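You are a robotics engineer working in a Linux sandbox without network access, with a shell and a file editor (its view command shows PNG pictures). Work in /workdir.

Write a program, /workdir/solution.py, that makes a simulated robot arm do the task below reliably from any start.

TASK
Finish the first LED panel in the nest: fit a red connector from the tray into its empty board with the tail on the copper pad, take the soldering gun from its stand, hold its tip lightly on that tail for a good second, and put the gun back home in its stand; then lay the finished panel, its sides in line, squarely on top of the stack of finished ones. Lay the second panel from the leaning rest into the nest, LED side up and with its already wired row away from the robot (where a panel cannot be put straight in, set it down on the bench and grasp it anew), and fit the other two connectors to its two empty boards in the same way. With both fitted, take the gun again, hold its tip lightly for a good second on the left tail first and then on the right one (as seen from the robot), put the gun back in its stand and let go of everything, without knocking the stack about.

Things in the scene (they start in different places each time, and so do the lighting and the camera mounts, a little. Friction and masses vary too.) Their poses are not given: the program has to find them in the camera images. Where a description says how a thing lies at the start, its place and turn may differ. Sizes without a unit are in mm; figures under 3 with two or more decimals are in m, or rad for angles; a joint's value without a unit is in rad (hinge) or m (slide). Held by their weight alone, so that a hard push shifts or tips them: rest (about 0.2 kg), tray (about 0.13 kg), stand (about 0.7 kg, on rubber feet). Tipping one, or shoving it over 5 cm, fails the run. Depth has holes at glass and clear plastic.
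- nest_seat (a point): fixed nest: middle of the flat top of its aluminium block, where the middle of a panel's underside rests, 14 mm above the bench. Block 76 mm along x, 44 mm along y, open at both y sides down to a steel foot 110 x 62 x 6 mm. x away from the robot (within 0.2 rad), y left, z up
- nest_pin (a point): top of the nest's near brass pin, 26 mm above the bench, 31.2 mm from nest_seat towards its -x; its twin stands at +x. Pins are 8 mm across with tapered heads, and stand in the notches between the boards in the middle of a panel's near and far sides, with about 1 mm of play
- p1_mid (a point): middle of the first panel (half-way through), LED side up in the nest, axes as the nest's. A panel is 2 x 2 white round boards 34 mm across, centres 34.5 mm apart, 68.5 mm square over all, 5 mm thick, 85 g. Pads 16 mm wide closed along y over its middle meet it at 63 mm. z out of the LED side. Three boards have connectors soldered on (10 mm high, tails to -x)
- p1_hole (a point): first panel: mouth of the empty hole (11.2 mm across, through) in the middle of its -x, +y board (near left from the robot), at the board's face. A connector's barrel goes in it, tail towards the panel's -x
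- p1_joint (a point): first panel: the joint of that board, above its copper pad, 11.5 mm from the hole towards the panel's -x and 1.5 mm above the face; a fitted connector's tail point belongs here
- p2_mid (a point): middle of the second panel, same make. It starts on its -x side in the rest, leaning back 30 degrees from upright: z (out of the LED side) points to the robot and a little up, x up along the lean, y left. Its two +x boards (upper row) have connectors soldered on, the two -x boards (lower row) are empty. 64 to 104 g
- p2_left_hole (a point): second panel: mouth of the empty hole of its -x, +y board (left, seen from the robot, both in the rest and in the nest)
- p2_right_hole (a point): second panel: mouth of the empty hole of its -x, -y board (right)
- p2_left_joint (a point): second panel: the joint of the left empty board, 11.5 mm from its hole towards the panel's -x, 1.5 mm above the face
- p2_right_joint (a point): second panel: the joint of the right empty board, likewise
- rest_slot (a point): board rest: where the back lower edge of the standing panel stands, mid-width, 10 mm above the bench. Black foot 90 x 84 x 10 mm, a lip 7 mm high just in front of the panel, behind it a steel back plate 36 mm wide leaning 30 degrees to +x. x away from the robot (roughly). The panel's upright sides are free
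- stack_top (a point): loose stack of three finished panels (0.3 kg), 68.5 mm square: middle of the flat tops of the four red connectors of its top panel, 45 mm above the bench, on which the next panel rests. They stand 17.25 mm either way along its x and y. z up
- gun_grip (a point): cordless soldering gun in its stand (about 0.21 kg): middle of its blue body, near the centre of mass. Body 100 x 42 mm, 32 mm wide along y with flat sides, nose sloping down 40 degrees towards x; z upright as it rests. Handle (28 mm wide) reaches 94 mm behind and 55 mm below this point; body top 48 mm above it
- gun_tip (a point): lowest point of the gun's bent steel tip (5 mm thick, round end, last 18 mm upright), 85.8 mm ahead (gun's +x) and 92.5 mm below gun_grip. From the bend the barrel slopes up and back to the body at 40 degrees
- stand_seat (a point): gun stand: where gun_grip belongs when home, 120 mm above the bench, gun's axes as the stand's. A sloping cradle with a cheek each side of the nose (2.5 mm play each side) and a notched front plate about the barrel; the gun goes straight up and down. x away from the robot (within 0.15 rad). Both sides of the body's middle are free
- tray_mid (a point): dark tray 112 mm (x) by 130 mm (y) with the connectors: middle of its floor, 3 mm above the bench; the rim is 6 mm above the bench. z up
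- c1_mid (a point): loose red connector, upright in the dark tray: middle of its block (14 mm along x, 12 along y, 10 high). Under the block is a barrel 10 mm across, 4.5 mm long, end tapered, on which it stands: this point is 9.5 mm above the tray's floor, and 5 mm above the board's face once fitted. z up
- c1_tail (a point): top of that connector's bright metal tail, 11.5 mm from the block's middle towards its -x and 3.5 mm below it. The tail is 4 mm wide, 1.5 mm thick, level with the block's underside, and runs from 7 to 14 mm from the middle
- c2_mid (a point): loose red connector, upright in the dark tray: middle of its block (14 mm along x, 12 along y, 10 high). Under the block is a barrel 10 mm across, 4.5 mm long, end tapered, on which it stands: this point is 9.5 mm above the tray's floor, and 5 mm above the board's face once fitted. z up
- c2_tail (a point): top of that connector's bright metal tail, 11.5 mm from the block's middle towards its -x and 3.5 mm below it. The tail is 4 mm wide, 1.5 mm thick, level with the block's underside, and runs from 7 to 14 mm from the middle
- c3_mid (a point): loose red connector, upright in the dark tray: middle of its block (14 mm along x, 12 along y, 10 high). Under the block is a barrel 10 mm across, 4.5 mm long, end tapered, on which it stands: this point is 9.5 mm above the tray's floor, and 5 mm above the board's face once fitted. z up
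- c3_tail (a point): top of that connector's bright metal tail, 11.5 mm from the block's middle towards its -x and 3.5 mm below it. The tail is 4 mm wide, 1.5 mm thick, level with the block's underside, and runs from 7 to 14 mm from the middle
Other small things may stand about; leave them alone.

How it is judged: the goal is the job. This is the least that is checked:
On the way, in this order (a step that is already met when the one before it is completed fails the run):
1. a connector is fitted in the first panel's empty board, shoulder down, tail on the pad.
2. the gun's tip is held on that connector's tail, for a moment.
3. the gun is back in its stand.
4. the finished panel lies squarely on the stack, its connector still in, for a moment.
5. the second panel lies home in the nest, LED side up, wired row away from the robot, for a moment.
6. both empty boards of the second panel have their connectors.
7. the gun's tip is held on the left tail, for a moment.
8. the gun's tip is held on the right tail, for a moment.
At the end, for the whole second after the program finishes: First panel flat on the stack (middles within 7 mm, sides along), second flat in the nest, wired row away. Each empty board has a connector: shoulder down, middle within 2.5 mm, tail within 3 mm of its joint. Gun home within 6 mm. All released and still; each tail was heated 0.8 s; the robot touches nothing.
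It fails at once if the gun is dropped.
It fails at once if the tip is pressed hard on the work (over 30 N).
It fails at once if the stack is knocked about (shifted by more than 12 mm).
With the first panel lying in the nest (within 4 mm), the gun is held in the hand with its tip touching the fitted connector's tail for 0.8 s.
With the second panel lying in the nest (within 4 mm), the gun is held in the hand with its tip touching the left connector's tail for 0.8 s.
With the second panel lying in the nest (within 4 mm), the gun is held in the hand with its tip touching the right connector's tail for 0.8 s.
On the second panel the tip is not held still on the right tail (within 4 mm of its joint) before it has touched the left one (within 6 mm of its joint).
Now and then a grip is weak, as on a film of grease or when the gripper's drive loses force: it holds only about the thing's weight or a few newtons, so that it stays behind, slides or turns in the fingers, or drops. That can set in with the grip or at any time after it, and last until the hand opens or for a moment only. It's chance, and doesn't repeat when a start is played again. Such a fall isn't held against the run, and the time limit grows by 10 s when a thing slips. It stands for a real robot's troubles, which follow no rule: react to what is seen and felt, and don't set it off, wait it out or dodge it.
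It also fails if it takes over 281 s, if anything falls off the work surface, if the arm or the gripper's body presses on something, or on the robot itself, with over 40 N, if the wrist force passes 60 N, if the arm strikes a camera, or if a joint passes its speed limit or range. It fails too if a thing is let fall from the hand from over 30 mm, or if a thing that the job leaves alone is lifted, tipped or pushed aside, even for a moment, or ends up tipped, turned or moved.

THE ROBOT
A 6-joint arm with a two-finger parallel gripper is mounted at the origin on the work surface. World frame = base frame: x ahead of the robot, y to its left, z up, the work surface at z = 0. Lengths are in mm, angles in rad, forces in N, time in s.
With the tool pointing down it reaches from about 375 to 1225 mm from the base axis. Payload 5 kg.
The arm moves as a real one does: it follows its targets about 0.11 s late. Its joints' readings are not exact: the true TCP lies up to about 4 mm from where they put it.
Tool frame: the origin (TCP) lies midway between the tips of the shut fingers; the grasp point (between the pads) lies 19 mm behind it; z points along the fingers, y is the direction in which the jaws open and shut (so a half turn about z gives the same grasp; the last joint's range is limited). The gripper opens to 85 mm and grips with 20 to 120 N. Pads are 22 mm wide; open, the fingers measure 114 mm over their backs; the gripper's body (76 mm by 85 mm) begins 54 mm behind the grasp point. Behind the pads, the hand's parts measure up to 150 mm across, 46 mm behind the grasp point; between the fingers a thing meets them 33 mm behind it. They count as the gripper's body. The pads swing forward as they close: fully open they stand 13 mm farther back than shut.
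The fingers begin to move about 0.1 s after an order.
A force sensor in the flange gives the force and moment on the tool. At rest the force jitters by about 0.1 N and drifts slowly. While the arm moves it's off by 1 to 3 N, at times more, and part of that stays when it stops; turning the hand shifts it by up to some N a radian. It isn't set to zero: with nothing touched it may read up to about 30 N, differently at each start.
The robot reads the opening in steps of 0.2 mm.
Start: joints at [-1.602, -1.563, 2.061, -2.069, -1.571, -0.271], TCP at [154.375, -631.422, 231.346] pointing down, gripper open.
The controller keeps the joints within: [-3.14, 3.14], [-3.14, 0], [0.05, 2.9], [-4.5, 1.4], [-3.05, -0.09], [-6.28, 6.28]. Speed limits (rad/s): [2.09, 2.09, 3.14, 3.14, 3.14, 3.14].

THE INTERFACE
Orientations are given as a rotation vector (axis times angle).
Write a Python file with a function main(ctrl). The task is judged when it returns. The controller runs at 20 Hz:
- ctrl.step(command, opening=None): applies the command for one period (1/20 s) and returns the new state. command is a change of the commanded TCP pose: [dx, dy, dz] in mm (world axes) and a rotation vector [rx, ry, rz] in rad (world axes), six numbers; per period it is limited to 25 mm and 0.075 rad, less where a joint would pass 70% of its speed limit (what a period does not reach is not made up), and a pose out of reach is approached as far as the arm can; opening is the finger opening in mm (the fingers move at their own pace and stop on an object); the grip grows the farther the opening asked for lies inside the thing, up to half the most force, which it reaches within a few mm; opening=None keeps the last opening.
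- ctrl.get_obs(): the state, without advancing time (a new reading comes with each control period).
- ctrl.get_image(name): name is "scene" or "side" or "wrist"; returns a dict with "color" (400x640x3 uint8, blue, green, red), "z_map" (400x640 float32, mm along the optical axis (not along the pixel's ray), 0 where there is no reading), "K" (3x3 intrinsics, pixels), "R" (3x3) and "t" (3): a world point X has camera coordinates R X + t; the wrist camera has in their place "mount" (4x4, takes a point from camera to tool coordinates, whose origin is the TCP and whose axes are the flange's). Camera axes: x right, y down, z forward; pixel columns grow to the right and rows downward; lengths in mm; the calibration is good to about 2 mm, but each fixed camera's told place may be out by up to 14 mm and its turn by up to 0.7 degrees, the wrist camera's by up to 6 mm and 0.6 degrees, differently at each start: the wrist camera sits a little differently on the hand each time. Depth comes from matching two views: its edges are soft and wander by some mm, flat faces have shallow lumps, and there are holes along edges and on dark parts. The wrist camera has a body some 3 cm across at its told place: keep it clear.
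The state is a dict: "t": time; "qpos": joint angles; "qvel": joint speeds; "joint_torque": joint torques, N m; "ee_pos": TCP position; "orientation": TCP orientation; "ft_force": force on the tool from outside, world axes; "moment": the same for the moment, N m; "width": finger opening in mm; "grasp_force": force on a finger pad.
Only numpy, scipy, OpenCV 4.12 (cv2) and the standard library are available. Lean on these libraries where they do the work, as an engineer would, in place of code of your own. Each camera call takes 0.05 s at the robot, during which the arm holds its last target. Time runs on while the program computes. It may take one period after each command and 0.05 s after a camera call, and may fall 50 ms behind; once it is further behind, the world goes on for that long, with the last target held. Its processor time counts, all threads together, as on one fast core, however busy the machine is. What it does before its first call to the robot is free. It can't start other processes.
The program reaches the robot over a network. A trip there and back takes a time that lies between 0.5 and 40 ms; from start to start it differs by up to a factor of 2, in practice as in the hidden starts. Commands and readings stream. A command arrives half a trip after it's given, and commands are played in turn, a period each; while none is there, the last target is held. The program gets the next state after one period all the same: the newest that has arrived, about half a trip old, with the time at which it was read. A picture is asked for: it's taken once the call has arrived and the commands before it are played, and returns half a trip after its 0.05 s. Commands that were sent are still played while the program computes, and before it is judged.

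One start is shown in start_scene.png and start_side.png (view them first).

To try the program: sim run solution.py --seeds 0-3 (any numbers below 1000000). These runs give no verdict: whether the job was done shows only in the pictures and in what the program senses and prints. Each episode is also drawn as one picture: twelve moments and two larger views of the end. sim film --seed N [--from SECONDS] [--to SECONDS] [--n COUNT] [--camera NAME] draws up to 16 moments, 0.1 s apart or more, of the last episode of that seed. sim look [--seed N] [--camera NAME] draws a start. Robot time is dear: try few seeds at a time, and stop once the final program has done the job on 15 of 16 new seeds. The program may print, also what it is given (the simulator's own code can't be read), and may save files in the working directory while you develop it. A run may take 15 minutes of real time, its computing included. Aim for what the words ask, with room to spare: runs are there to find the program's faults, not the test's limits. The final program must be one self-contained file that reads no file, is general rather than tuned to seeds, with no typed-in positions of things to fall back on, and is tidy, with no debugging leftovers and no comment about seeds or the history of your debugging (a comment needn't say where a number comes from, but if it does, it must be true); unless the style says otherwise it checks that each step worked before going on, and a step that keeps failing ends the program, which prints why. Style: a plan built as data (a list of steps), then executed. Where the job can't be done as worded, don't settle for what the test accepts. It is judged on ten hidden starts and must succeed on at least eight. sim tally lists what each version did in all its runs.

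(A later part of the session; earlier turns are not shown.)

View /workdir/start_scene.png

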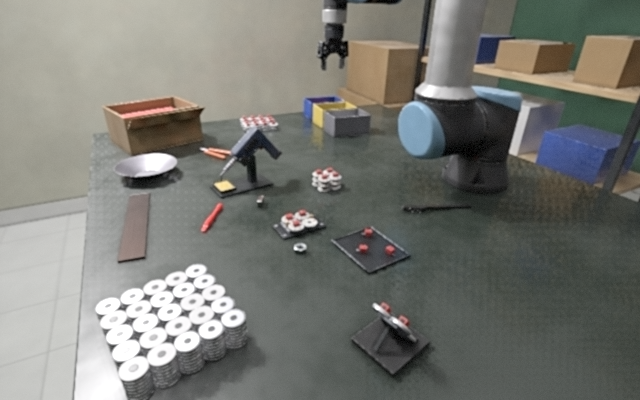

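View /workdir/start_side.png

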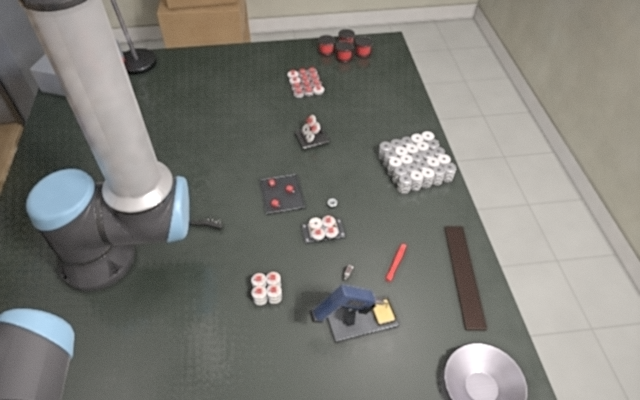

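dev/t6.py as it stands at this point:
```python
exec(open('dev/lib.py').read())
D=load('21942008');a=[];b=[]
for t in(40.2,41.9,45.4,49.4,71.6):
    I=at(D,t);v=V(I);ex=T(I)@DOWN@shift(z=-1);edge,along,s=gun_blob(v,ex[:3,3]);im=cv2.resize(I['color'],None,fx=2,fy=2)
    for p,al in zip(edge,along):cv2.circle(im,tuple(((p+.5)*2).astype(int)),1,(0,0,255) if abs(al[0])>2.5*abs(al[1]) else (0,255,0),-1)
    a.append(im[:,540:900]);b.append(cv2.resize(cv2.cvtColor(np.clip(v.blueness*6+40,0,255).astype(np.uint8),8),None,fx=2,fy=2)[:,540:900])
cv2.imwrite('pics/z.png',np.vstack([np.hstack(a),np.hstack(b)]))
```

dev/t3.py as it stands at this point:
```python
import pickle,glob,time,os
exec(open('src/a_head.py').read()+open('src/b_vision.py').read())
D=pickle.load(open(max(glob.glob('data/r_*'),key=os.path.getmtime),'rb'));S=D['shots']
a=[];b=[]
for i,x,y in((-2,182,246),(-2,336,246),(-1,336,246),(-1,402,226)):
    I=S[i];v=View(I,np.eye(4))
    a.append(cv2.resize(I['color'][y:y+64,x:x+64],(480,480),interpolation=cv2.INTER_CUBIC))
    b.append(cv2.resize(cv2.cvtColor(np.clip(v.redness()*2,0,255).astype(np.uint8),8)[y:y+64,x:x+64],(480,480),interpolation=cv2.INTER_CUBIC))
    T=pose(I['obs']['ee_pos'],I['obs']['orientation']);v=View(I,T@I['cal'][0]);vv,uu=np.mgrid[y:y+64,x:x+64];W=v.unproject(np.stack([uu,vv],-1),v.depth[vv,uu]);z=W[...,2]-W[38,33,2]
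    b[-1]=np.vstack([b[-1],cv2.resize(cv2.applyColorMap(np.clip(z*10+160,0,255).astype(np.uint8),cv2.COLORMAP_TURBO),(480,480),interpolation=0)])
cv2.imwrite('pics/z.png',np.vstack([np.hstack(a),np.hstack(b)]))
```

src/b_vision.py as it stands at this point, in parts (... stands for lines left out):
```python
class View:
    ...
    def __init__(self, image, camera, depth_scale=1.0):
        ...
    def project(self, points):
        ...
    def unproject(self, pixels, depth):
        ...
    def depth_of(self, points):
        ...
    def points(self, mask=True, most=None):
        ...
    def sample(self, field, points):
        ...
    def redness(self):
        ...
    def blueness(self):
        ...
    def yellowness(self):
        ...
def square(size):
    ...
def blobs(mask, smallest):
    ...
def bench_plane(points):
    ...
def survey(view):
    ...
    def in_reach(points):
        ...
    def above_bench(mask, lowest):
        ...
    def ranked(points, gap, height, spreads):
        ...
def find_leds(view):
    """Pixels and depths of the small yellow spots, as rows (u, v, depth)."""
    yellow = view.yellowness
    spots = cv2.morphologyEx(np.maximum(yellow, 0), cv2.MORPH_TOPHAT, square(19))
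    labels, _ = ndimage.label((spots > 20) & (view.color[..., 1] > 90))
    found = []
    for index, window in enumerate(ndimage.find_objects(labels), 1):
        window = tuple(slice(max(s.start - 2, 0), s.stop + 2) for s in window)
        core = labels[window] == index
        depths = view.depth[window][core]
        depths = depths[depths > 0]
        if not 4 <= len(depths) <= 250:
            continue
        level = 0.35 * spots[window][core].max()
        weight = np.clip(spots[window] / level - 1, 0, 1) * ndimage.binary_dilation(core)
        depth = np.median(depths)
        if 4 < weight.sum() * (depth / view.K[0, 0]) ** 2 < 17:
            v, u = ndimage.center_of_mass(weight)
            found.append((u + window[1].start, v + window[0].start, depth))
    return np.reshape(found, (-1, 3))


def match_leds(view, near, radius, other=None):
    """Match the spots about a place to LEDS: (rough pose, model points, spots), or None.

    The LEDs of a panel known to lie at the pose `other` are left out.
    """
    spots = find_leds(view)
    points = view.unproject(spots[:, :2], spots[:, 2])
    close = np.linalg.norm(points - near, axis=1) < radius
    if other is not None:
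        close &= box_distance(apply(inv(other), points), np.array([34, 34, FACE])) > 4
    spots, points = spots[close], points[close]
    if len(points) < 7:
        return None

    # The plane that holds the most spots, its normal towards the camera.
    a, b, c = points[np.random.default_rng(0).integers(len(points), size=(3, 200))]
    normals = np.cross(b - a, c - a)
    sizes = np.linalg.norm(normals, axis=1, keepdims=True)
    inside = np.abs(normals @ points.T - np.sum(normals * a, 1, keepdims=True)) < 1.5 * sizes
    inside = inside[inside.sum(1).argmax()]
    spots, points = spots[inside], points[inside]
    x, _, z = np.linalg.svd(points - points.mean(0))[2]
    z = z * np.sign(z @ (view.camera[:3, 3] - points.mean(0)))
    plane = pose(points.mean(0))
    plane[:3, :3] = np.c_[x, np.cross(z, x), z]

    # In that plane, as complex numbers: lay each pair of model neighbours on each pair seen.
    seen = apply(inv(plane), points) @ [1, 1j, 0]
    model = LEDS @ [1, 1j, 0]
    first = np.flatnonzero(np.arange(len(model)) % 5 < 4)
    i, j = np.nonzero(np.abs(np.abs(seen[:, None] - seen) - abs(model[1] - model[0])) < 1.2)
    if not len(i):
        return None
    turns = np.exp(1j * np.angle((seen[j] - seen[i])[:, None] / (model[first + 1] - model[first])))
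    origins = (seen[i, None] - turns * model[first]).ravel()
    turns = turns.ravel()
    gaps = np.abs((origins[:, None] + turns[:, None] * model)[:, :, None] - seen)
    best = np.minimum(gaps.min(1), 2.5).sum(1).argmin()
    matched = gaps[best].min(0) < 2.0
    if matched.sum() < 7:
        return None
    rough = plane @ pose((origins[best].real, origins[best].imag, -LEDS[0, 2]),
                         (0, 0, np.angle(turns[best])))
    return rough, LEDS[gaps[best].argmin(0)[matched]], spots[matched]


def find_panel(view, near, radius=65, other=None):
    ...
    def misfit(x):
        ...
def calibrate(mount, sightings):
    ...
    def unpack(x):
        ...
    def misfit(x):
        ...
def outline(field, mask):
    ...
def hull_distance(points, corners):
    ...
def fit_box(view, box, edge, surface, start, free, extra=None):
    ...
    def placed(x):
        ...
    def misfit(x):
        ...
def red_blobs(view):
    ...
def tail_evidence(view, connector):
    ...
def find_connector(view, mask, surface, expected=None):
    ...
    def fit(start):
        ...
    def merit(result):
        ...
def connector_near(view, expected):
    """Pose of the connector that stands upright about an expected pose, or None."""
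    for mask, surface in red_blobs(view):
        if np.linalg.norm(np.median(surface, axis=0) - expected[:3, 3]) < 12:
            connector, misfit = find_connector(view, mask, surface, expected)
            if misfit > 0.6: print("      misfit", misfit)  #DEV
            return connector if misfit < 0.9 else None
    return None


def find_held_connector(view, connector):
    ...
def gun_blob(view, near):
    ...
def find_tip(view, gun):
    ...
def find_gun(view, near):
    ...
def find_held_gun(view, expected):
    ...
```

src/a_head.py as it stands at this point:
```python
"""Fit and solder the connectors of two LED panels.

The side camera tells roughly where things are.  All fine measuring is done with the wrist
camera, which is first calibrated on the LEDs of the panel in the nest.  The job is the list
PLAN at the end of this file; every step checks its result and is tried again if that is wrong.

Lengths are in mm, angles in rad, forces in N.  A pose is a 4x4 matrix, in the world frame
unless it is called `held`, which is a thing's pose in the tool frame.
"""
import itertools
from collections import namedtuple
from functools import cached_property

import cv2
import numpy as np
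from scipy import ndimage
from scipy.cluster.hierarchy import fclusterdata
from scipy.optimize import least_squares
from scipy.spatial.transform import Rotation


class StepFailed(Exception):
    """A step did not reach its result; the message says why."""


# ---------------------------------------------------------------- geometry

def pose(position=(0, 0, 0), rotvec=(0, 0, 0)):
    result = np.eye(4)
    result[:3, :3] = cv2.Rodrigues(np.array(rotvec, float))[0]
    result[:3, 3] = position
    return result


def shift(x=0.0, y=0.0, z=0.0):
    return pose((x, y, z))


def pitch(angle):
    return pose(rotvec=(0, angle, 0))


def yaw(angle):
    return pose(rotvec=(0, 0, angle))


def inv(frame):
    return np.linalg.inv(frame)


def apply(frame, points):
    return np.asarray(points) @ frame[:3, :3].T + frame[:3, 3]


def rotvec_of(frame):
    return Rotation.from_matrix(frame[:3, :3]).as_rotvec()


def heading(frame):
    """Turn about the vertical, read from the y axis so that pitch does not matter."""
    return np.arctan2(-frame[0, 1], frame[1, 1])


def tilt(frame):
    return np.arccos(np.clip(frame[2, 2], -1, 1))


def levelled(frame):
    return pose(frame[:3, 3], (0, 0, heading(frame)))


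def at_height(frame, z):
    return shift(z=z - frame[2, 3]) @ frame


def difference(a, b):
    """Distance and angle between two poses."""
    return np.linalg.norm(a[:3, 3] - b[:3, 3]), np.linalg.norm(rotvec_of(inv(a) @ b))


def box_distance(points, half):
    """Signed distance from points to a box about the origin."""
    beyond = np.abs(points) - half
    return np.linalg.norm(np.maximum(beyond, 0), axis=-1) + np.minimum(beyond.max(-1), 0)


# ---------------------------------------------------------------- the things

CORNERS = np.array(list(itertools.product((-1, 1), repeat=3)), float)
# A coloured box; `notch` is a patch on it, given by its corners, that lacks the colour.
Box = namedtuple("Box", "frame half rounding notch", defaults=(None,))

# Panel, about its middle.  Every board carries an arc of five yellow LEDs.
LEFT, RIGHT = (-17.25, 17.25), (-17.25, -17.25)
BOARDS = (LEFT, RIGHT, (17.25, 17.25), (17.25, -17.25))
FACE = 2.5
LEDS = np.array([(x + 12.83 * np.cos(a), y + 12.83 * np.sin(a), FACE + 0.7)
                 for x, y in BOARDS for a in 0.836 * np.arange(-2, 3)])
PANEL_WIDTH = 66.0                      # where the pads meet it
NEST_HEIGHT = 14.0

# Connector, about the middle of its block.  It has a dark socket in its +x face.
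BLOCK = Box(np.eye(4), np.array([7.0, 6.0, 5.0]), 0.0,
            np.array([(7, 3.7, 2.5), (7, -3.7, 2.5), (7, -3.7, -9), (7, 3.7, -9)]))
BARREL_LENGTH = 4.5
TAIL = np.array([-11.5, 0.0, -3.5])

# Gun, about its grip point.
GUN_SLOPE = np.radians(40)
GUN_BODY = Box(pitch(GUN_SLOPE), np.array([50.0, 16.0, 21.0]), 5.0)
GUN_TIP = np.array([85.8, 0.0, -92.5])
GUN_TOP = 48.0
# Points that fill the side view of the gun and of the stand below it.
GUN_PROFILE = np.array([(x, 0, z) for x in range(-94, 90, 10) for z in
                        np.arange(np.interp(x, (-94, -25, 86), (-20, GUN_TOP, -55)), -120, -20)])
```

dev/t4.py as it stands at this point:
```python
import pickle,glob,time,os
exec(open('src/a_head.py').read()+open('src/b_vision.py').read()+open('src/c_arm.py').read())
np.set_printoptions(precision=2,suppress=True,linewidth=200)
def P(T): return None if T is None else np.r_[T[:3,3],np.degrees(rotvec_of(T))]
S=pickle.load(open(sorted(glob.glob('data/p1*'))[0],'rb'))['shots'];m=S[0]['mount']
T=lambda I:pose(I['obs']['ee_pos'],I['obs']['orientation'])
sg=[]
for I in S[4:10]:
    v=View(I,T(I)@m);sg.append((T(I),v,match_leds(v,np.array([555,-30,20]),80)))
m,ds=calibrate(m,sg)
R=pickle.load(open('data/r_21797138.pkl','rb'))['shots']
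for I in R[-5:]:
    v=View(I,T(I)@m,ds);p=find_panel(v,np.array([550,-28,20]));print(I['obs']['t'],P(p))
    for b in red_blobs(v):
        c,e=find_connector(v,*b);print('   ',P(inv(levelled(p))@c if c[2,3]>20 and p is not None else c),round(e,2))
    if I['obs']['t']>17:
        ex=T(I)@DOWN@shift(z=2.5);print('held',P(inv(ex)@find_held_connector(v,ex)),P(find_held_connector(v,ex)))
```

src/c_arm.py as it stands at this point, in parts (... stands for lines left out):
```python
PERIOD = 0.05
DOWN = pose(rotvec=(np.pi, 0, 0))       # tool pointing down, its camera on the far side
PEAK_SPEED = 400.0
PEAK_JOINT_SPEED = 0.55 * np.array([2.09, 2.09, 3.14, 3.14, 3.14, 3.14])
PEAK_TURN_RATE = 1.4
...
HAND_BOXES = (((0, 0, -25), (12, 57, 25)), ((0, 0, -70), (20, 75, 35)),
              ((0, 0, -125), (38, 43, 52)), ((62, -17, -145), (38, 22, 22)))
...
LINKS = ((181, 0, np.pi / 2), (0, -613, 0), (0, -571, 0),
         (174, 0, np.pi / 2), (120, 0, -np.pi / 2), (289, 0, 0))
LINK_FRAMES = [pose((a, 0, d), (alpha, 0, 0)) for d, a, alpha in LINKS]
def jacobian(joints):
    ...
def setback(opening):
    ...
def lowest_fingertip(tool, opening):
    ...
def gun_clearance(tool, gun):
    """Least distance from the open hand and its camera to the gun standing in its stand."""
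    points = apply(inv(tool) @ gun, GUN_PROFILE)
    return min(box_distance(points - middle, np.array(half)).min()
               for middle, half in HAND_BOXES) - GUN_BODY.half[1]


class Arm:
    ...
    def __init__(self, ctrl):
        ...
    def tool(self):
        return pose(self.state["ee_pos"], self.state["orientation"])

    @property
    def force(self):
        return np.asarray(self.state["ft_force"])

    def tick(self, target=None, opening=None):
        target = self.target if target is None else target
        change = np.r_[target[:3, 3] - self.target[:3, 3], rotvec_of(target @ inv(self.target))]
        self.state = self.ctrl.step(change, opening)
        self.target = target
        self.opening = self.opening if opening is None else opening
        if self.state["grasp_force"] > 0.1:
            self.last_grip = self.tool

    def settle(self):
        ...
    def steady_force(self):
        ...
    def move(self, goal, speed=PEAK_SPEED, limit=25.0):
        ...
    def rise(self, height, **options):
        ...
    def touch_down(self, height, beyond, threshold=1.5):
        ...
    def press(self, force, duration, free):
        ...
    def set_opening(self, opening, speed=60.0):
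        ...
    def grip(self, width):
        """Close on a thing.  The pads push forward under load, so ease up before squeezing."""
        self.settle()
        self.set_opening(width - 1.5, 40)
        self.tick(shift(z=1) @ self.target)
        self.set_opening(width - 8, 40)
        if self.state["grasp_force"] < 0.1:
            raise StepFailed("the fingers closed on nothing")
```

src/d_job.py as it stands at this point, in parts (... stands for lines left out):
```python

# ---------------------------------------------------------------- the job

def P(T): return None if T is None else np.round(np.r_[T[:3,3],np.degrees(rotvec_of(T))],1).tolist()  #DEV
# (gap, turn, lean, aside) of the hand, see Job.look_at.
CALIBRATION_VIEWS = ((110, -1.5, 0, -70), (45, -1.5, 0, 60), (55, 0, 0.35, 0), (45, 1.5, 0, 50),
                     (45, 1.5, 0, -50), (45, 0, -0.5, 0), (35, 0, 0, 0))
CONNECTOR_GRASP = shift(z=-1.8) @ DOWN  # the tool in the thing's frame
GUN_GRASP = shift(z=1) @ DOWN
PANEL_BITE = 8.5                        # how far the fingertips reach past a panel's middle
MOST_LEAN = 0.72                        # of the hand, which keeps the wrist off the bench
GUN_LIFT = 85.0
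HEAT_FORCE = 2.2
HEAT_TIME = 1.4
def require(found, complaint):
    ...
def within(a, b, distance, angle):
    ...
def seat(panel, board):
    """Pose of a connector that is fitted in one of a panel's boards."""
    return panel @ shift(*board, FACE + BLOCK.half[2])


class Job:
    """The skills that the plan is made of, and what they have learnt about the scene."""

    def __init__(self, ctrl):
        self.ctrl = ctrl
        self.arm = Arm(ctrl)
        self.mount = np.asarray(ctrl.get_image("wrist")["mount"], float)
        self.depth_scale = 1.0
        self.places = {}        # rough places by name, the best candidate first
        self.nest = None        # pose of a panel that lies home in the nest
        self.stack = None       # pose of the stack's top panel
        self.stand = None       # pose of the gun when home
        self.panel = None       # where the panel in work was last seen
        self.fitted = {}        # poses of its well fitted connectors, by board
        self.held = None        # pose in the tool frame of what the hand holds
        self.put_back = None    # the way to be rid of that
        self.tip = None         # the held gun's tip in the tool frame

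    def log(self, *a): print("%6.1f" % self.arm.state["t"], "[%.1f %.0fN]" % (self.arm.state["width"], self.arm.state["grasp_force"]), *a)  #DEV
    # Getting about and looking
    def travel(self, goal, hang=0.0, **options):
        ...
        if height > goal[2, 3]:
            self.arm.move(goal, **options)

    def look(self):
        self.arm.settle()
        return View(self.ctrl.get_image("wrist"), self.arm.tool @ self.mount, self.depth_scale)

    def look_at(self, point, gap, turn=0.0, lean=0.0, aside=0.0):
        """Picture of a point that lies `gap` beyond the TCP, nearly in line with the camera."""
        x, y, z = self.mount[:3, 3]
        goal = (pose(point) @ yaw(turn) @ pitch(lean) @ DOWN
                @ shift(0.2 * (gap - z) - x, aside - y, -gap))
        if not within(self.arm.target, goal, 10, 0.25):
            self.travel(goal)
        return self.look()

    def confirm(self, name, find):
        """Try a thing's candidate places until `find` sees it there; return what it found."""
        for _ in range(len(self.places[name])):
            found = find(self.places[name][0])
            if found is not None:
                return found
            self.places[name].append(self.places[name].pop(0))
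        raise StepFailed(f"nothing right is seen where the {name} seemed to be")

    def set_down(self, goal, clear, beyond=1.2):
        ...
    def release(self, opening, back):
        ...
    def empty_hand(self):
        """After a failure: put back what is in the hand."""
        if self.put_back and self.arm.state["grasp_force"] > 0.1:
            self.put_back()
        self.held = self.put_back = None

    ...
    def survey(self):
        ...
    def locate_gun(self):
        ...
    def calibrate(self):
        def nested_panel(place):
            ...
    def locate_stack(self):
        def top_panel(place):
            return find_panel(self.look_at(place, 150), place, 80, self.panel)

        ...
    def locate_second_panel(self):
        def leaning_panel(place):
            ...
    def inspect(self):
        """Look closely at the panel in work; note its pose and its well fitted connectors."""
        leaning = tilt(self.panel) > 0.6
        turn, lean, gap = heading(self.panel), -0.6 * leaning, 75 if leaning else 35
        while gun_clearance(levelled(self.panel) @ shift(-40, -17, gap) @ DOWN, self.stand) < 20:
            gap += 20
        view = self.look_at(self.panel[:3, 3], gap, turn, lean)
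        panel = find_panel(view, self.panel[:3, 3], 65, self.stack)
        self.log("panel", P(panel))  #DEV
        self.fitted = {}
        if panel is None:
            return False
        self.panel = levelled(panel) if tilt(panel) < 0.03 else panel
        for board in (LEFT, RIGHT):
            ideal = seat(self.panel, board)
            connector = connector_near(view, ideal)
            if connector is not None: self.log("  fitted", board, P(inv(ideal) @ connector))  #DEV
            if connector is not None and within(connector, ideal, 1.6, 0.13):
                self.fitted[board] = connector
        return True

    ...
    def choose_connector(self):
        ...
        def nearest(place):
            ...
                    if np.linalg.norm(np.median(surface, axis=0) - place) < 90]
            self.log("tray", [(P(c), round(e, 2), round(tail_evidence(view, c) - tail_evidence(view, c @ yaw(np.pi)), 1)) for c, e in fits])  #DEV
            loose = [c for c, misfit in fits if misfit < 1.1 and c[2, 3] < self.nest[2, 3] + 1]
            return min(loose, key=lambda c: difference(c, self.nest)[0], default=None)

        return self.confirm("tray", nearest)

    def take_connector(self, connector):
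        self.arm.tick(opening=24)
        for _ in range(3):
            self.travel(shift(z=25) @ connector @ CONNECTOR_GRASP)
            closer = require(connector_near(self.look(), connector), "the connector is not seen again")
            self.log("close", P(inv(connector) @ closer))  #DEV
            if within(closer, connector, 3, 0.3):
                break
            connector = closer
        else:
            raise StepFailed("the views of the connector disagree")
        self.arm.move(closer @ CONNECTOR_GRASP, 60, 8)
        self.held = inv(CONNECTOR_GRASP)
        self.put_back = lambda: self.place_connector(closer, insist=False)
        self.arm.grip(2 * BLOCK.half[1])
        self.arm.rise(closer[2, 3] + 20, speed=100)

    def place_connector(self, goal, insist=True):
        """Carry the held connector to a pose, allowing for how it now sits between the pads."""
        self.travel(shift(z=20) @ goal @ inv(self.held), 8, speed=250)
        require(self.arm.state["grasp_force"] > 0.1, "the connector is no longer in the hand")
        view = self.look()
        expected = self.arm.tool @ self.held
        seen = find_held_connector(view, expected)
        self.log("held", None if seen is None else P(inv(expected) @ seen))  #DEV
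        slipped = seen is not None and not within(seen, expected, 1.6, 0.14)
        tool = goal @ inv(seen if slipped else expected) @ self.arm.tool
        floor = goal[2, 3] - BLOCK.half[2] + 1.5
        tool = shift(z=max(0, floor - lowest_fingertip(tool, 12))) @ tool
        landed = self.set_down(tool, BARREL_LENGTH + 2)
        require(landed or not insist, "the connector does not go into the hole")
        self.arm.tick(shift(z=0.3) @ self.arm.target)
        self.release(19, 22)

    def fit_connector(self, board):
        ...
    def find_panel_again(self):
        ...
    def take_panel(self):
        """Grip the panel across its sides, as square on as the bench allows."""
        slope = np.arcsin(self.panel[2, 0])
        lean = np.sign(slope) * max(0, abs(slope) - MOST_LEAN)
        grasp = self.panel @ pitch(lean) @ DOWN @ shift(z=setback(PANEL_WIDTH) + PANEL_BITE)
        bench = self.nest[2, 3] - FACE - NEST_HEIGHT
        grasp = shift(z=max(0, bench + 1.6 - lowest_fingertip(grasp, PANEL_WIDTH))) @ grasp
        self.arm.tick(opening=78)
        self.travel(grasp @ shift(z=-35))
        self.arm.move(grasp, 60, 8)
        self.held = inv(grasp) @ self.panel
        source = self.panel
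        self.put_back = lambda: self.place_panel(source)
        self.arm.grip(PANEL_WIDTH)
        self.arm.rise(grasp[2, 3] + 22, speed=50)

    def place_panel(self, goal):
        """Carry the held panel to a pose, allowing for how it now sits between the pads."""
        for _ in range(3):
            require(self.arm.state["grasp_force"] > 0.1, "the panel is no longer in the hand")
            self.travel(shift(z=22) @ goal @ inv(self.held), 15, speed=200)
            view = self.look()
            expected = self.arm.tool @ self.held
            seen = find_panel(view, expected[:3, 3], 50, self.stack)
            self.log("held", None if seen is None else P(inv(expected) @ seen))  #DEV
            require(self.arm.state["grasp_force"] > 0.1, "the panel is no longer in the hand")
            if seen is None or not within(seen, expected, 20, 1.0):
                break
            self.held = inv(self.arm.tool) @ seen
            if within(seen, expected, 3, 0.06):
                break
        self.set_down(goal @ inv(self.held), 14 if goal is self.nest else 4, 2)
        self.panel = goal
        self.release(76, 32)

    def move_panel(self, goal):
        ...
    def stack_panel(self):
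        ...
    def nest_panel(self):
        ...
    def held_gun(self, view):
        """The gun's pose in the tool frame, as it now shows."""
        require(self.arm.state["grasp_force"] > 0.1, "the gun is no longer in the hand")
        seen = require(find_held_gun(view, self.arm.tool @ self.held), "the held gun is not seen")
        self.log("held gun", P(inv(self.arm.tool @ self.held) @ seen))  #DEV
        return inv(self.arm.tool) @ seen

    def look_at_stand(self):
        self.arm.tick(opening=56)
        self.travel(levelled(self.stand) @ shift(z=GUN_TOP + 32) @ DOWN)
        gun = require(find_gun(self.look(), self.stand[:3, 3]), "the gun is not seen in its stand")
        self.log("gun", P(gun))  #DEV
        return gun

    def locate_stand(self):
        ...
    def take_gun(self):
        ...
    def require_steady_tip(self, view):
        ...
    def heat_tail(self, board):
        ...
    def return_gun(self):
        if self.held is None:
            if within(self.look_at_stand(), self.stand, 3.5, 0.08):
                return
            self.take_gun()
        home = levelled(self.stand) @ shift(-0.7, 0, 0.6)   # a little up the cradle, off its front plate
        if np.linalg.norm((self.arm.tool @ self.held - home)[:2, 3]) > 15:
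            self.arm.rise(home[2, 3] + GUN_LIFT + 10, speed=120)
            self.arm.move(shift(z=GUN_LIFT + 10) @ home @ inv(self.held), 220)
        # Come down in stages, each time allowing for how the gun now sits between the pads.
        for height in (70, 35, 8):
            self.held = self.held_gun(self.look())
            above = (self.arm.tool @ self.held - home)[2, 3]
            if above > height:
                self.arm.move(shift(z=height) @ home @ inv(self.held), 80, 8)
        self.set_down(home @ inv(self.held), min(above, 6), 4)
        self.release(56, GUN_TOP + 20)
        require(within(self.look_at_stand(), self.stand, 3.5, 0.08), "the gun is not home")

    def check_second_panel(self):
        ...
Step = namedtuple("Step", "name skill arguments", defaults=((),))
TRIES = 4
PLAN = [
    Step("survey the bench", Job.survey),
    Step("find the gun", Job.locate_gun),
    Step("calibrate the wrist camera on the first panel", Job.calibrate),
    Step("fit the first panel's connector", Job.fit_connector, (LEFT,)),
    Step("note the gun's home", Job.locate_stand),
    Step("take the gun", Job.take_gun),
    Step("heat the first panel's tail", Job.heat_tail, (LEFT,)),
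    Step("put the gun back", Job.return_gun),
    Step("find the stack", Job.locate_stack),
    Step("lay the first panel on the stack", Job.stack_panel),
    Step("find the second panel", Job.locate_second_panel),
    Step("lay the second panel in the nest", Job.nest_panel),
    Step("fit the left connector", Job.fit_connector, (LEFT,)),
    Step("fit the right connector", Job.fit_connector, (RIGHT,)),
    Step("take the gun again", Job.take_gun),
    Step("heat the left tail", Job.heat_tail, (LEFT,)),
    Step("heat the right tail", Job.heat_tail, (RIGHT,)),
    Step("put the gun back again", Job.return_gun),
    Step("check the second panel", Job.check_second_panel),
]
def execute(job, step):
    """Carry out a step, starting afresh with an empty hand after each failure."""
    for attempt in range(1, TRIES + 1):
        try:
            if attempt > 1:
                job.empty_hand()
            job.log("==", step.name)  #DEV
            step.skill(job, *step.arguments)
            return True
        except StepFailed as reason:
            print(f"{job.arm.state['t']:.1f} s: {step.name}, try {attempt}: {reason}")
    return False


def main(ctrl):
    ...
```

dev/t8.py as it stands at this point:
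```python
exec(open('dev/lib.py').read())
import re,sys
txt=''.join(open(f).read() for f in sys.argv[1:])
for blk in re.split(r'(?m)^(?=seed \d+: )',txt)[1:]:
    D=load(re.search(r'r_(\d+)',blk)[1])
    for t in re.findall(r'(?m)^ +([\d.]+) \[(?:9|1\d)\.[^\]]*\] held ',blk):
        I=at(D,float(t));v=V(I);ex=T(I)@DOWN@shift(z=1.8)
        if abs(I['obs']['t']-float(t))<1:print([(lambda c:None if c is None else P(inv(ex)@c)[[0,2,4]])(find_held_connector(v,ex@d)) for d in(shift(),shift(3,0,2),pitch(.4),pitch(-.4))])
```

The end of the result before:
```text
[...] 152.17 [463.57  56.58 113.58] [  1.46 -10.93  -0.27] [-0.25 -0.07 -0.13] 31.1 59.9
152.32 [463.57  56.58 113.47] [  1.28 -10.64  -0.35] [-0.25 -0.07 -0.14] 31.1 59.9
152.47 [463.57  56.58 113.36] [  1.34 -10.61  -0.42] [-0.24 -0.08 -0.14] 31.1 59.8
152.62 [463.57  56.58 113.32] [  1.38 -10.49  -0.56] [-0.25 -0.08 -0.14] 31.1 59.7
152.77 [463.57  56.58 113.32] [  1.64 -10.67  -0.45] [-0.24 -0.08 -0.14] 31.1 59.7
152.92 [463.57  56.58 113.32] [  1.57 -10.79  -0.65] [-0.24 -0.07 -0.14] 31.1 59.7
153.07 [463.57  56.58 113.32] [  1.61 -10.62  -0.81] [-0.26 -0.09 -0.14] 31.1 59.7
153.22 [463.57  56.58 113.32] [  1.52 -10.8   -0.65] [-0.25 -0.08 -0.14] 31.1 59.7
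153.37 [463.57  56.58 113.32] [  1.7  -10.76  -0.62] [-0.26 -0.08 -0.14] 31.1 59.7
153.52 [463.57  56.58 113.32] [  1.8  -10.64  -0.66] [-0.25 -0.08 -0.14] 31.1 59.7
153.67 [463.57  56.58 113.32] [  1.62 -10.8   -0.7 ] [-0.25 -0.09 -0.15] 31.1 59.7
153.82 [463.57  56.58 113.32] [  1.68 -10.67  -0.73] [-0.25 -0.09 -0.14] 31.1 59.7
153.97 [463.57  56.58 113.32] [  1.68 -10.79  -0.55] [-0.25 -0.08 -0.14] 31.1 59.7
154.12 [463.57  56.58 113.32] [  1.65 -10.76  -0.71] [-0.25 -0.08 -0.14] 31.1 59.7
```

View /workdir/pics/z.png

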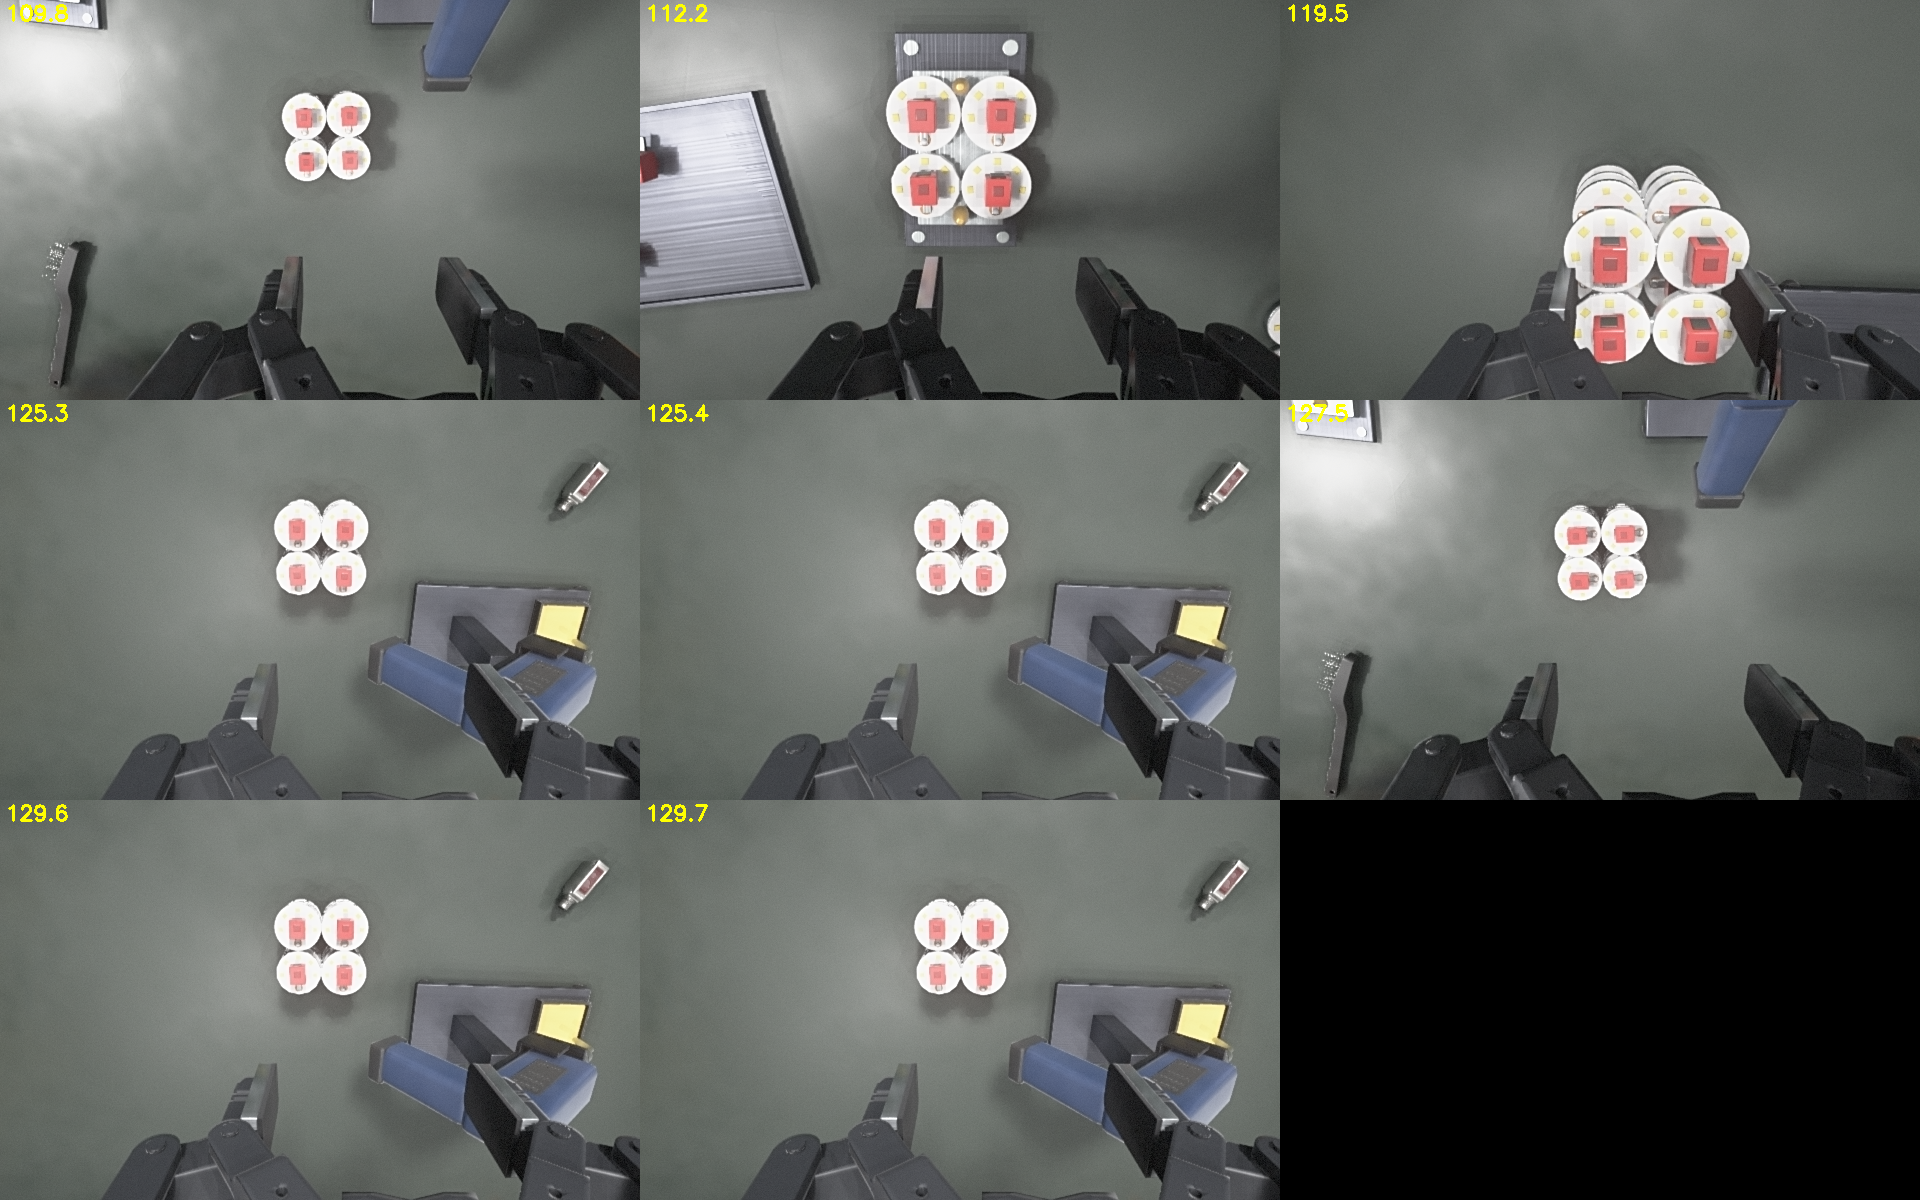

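```bash
cd /workdir; cat > dev/t11.py <<'E'
exec(open('dev/lib.py').read())
a=[];b=[];D=load('22054666')
for t in(109.8,125.3,127.5,112.2):
    I=at(D,t);v=V(I);x,y=240,65
    a.append(cv2.resize(I['color'][y:y+160,x:x+160],(480,480),interpolation=cv2.INTER_CUBIC))
    sp=cv2.morphologyEx(np.maximum(v.yellowness,0),cv2.MORPH_TOPHAT,square(19))
    b.append(cv2.resize(cv2.applyColorMap(np.clip(sp*8,0,255).astype(np.uint8),cv2.COLORMAP_TURBO)[y:y+160,x:x+160],(480,480)))
    s=sp[y:y+160,x:x+160];print(np.sort(s[(s==cv2.dilate(s,square(7)))&(s>2)])[::-1][:40].round())
cv2.imwrite('pics/z.png',np.vstack([np.hstack(a),np.hstack(b)]))
E
python3 dev/t11.py
```

View /workdir/pics/z.png

```text
[33. 29. 28. 26. 25. 24. 23. 23. 22. 22. 22. 20. 20. 20. 19. 18. 17. 17. 17. 15.  5.  4.  4.  4.  4.  4.  4.  3.  3.  3.  3.  2.  2.]
[25. 23. 22. 21. 21. 21. 20. 20. 19. 19. 18. 18. 18. 17. 17. 16. 16. 16. 15. 15.  5.  4.  4.  4.  3.  3.  3.  3.  3.  3.  2.  2.  2.]
[30. 29. 28. 27. 26. 26. 24. 24. 24. 24. 23. 23. 23. 23. 22. 22. 22. 20. 20. 20.  6.  4.  4.  4.  4.  3.  3.  3.  3.  2.]
[67. 66. 64. 64. 63. 63. 62. 60. 59. 59. 59. 58. 58. 58. 57. 56. 55. 55. 55. 52. 48. 46.  9.  8.  6.  5.  4.  4.  4.  4.  4.  4.  4.  4.  4.  3.]
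```

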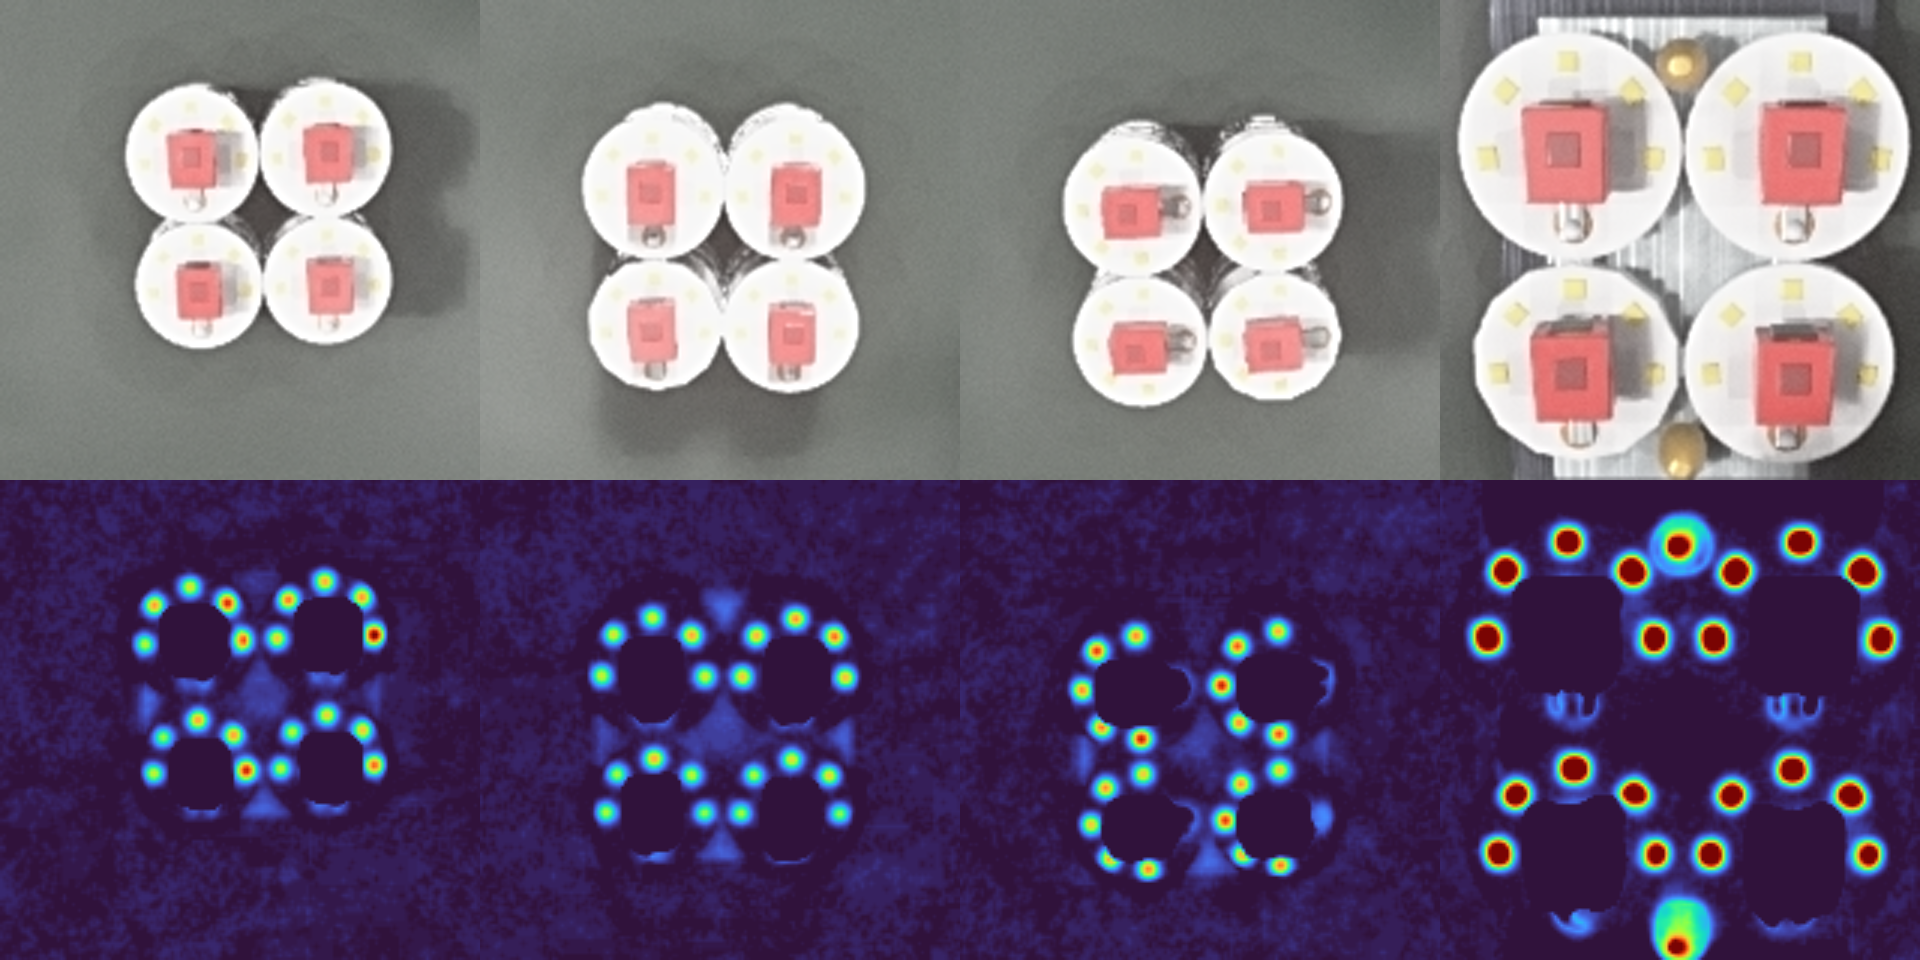

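```bash
cd /workdir; python3 - <<'E'
def sub(f,*pairs):
    s=open(f).read()
    for a,b in pairs:
        if isinstance(a,tuple):
            i=s.index(a[0]);j=s.index(a[1],i);s=s[:i]+b+s[j:]
        else:
            assert a in s,a;s=s.replace(a,b)
    open(f,'w').write(s)
open('dev/ed.py','w').write('''def sub(f,*pairs):
    s=open(f).read()
    for a,b in pairs:
        if isinstance(a,tuple):
            i=s.index(a[0]);j=s.index(a[1],i);s=s[:i]+b+s[j:]
        else:
            assert a in s,a;s=s.replace(a,b)
    open(f,'w').write(s)
''')
sub('src/b_vision.py',
('''    labels, _ = ndimage.label((spots > 20) & (view.color[..., 1] > 90))''','''    peaks = cv2.dilate(spots, square(9))
    labels, _ = ndimage.label((peaks > 8) & (spots > 0.5 * peaks) & (view.color[..., 1] > 70))'''),
('''        if 4 < weight.sum() * (depth / view.K[0, 0]) ** 2 < 17:''','''        size = LED_SIZE * view.K[0, 0] / depth
        if 0.7 * size < np.sqrt(weight.sum()) < 1.2 * size + 2:'''),
("len(points) < 7","len(points) < FEWEST_LEDS"),("matched.sum() < 7","matched.sum() < FEWEST_LEDS"))
sub('src/a_head.py',("PANEL_WIDTH =","LED_SIZE = 3.0\nFEWEST_LEDS = 11                        # more than two boards bear, so that a match is unique\nPANEL_WIDTH ="),
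("# Points that fill the side view of the gun and of the stand below it.","# Points that cover both sides of the gun and the space below it."),
("[(x, 0, z) for x in range(-94, 90, 10) for z in","[(x, y, z) for x in range(-94, 90, 10) for y in (-16, 16) for z in"))
sub('src/c_arm.py',(" - GUN_BODY.half[1]",""),
('''    def tick(self''','''    @property
    def holding(self):
        return self.state["grasp_force"] > 0.1

    def tick(self'''),
('if self.state["grasp_force"] > 0.1:','if self.holding:'),('if self.state["grasp_force"] < 0.1:','if not self.holding:'))
sub('src/d_job.py',('self.arm.state["grasp_force"] > 0.1','self.arm.holding'),
(("    def look_at(self","    def confirm"),'''    def viewpoint(self, point, gap, turn=0.0, lean=0.0, aside=0.0):
        """Tool pose that has a point `gap` beyond the TCP and in the camera's full view."""
        x, y, z = self.mount[:3, 3]
        return (pose(point) @ yaw(turn) @ pitch(lean) @ DOWN
                @ shift(0.2 * (gap - z) - x, aside + self.sidestep - y, -gap))

    def look_at(self, point, gap, turn=0.0, lean=0.0, aside=0.0):
        """Picture of a point; the hand turns away or keeps higher if the gun is in its way."""
        for extra, angle in itertools.product(range(0, 200, 25), (turn, 0, -1.4, 1.4)):
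            goal = self.viewpoint(point, gap + extra, angle, lean, aside)
            if self.stand is None or gun_clearance(goal, self.stand) > 15:
                break
        if not within(self.arm.target, goal, 10, 0.25):
            self.travel(goal)
        return self.look()

'''),
("see Job.look_at","see Job.viewpoint"),
("        self.held = None        # pose","        self.astray = []        # (pose, misfit) of other connectors that lie on it\n        self.lost = []          # places where a connector left the fingers\n        self.sidestep = 0.0     # shifts all viewpoints, so that a new try sees things anew\n        self.held = None        # pose"),
("self.look_at(place, 150), place, 80, self.panel)","self.look_at(place, 80), place, 80, self.panel)"),
(("        leaning = tilt(self.panel) > 0.6","        panel = find_panel(view, self.panel"),'''        gap, lean = (75, -0.6) if self.panel[2, 0] > 0.5 else (35, 0)
        view = self.look_at(self.panel[:3, 3], gap, heading(self.panel), lean)
'''),
(("        self.fitted = {}\n        if panel is None","    def take_connector"),'''        self.fitted, self.astray = {}, []
        if panel is None:
            return False
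        self.panel = levelled(panel) if tilt(panel) < 0.03 else panel
        for mask, surface in red_blobs(view):
            place = apply(inv(self.panel), np.median(surface, axis=0))
            if np.abs(place[:2]).max() > 40 or not 0 < place[2] < 30:
                continue
            board = min(BOARDS, key=lambda b: np.linalg.norm(place[:2] - b))
            ideal = seat(self.panel, board)
            if board not in (LEFT, RIGHT) and np.linalg.norm(place[:2] - board) < 4:
                continue
            connector, misfit = find_connector(view, mask, surface, ideal)
            self.log("  fitted", board, P(inv(ideal) @ connector), round(misfit, 2))  #DEV
            if within(connector, ideal, 1.6, 0.13):
                self.fitted[board] = connector
            else:
                self.astray.append((connector, misfit))
        return True

    # Connectors

    def loose_connector(self, place):
        """Of the connectors upright on the tray or bench about a place, the nearest to the nest."""
        view = self.look_at(place, 85, lean=-0.2)
        fits = [find_connector(view, mask, surface) for mask, surface in red_blobs(view)
                if np.linalg.norm(np.median(surface, axis=0) - place) < 90]
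        self.log("tray", [(P(c), round(e, 2), round(tail_evidence(view, c) - tail_evidence(view, c @ yaw(np.pi)), 1)) for c, e in fits])  #DEV
        upright = [c for c, misfit in fits if misfit < WORST_MISFIT and 8.5 < c[2, 3] - self.bench < 16]
        return min(upright, key=lambda c: difference(c, self.nest)[0], default=None)

    def choose_connector(self):
        """One that lies wrongly on the panel, else one that was lost, else one from the tray."""
        if self.astray:
            connector, misfit = self.astray[0]
            require(misfit < WORST_MISFIT, "a connector lies toppled on the panel")
            return connector
        while self.lost:
            connector = self.loose_connector(self.lost.pop())
            if connector is not None:
                return connector
        return self.confirm("tray", self.loose_connector)

'''),
('''    # Getting about''','''    @property
    def bench(self):
        """Height of the bench as the arm's readings have it."""
        return self.nest[2, 3] - FACE - NEST_HEIGHT

    # Getting about'''),
("        bench = self.nest[2, 3] - FACE - NEST_HEIGHT\n",""),("max(0, bench + 1.6","max(0, self.bench + 2"),
('''        self.arm.rise(closer[2, 3] + 20, speed=100)
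''','''        self.arm.rise(closer[2, 3] + 20, speed=100)
        self.require_connector_held()

    def require_connector_held(self):
        if not self.arm.holding:
            self.lost.append(np.r_[self.arm.last_grip[:2, 3], 10])
            raise StepFailed("the connector has slipped out of the fingers")
'''),
('''        require(self.arm.holding, "the connector is no longer in the hand")
        view = self.look()
''','''        view = self.look()
        self.require_connector_held()
'''),
(("        seen = require(find_held_gun","    def look_at_stand"),'''        seen = find_held_gun(view, self.arm.tool @ self.held)
        self.log("held gun", None if seen is None else P(inv(self.arm.tool @ self.held) @ seen))  #DEV
        return self.held if seen is None else inv(self.arm.tool) @ seen

'''),
('''        self.travel(levelled(self.stand) @ shift(z=GUN_TOP + 32) @ DOWN)
''','''        above = levelled(self.stand) @ shift(0, self.sidestep / 3, GUN_TOP + 32) @ DOWN
        if not within(self.arm.target, above, 8, 0.1):
            self.travel(above)
'''),
('''            self.arm.move(shift(z=GUN_LIFT + 10)''','''            self.held = self.held_gun(self.look())
            self.arm.move(shift(z=GUN_LIFT + 10)'''),
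("for height in (70, 35, 8)","for height in (45, 8)"),("min(above, 6), 4)","min(above, 6), 2.5)"),("self.release(56, GUN_TOP + 20)","self.release(56, GUN_TOP + 30)"),
("TRIES = 4\n","SIDESTEPS = (0, 0, -35, 35, 0)          # one for each try of a step\n"),
("for attempt in range(1, TRIES + 1):\n","for attempt, sidestep in enumerate(SIDESTEPS, 1):\n        job.sidestep = sidestep\n"),
)
sub('src/b_vision.py',("misfit < 0.9","misfit < WORST_MISFIT"))
sub('src/a_head.py',("TAIL = np.array([-11.5, 0.0, -3.5])\n","TAIL = np.array([-11.5, 0.0, -3.5])\nWORST_MISFIT = 1.0                      # of a block still taken to stand upright\n"))
E
cat > dev/t12.py <<'E'
exec(open('dev/lib.py').read())
import re,sys
txt=''.join(open(f).read() for f in sys.argv[1:])
for blk in re.split(r'(?m)^(?=seed \d+: )',txt)[1:]:
    D=load(re.search(r'r_(\d+)',blk)[1]);out=[];tm=0
    for t,k,p in re.findall(r'(?m)^ +([\d.]+) \[[^\]]*\] (panel|stack|rest) \[([^\]]*)\]',blk):
        p=np.array(eval(p))[:3];v=V(at(D,float(t)));t0=time.time();m=match_leds(v,p,70);tm=max(tm,time.time()-t0);out.append('%s%d/%.1f'%(k[0],len(m[1]),np.linalg.norm(find_panel(v,p,70)[:3,3]-p)) if m else 'NONE')
    for t in re.findall(r'(?m)^ +([\d.]+) \[6\d\.[^\]]*\] held ',blk):
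        I=at(D,float(t));m=match_leds(V(I),apply(T(I),[0,0,-15]),50);out.append('h%d'%len(m[1]) if m else 'hNONE')
    print(blk[:8],' '.join(out),round(tm,3))
D=load('22054666');print([len(match_leds(V(at(D,t)),np.array([433,-184,48]),70)[1]) for t in(125.3,127.5)])
E
python3 dev/t12.py logs/b.txt logs/c.txt
```

```text
seed 1:  p20/0.0 p20/0.1 s20/0.2 p20/0.1 p20/0.0 r20/0.1 p20/0.1 p20/0.1 p20/0.1 p20/0.0 p20/0.0 p20/0.0 p20/0.1 h20 h20 0.028
seed 2:  p20/0.1 p20/0.1 s20/0.3 p20/0.1 p20/0.1 r20/0.0 p20/0.1 p20/0.1 p20/0.1 p20/0.1 p20/0.1 p20/0.1 p20/0.0 h20 h20 0.019
seed 3:  p20/0.0 p20/0.1 s20/0.1 p20/0.1 p20/0.0 r20/0.1 p20/0.1 p20/0.1 p20/0.0 p20/0.1 p20/0.1 p20/0.1 p20/0.1 h19 h20 0.022
seed 4:  p20/0.0 p20/0.0 s20/0.2 p20/0.1 p20/0.1 r20/0.0 p20/0.1 p20/0.1 p20/0.1 p20/0.1 p20/0.1 p20/0.1 p20/0.1 h20 h20 0.025
seed 5:  p20/0.0 p20/0.1 s20/0.0 p20/0.0 p20/0.0 r20/0.0 p20/0.0 p20/0.0 p20/0.1 p20/0.0 p20/0.1 p20/0.0 p20/0.1 h19 h20 0.023
seed 7:  p20/0.1 p20/0.1 s20/0.3 p20/0.1 p20/0.1 r20/0.1 p20/0.1 p20/0.1 p20/0.1 p20/0.1 p20/0.1 p20/0.0 p20/0.1 p20/0.1 h20 h20 0.023
seed 11: p20/0.0 p20/0.1 s20/0.1 p20/0.0 p20/0.1 r20/0.1 p20/0.0 p20/0.1 p20/0.1 p20/0.0 p20/0.1 p20/0.1 p20/0.1 h20 h20 0.028
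seed 13: p20/0.1 p20/0.1 p20/0.1 p20/0.0 s20/0.1 p20/0.1 h20 0.023
[20, 20]
```

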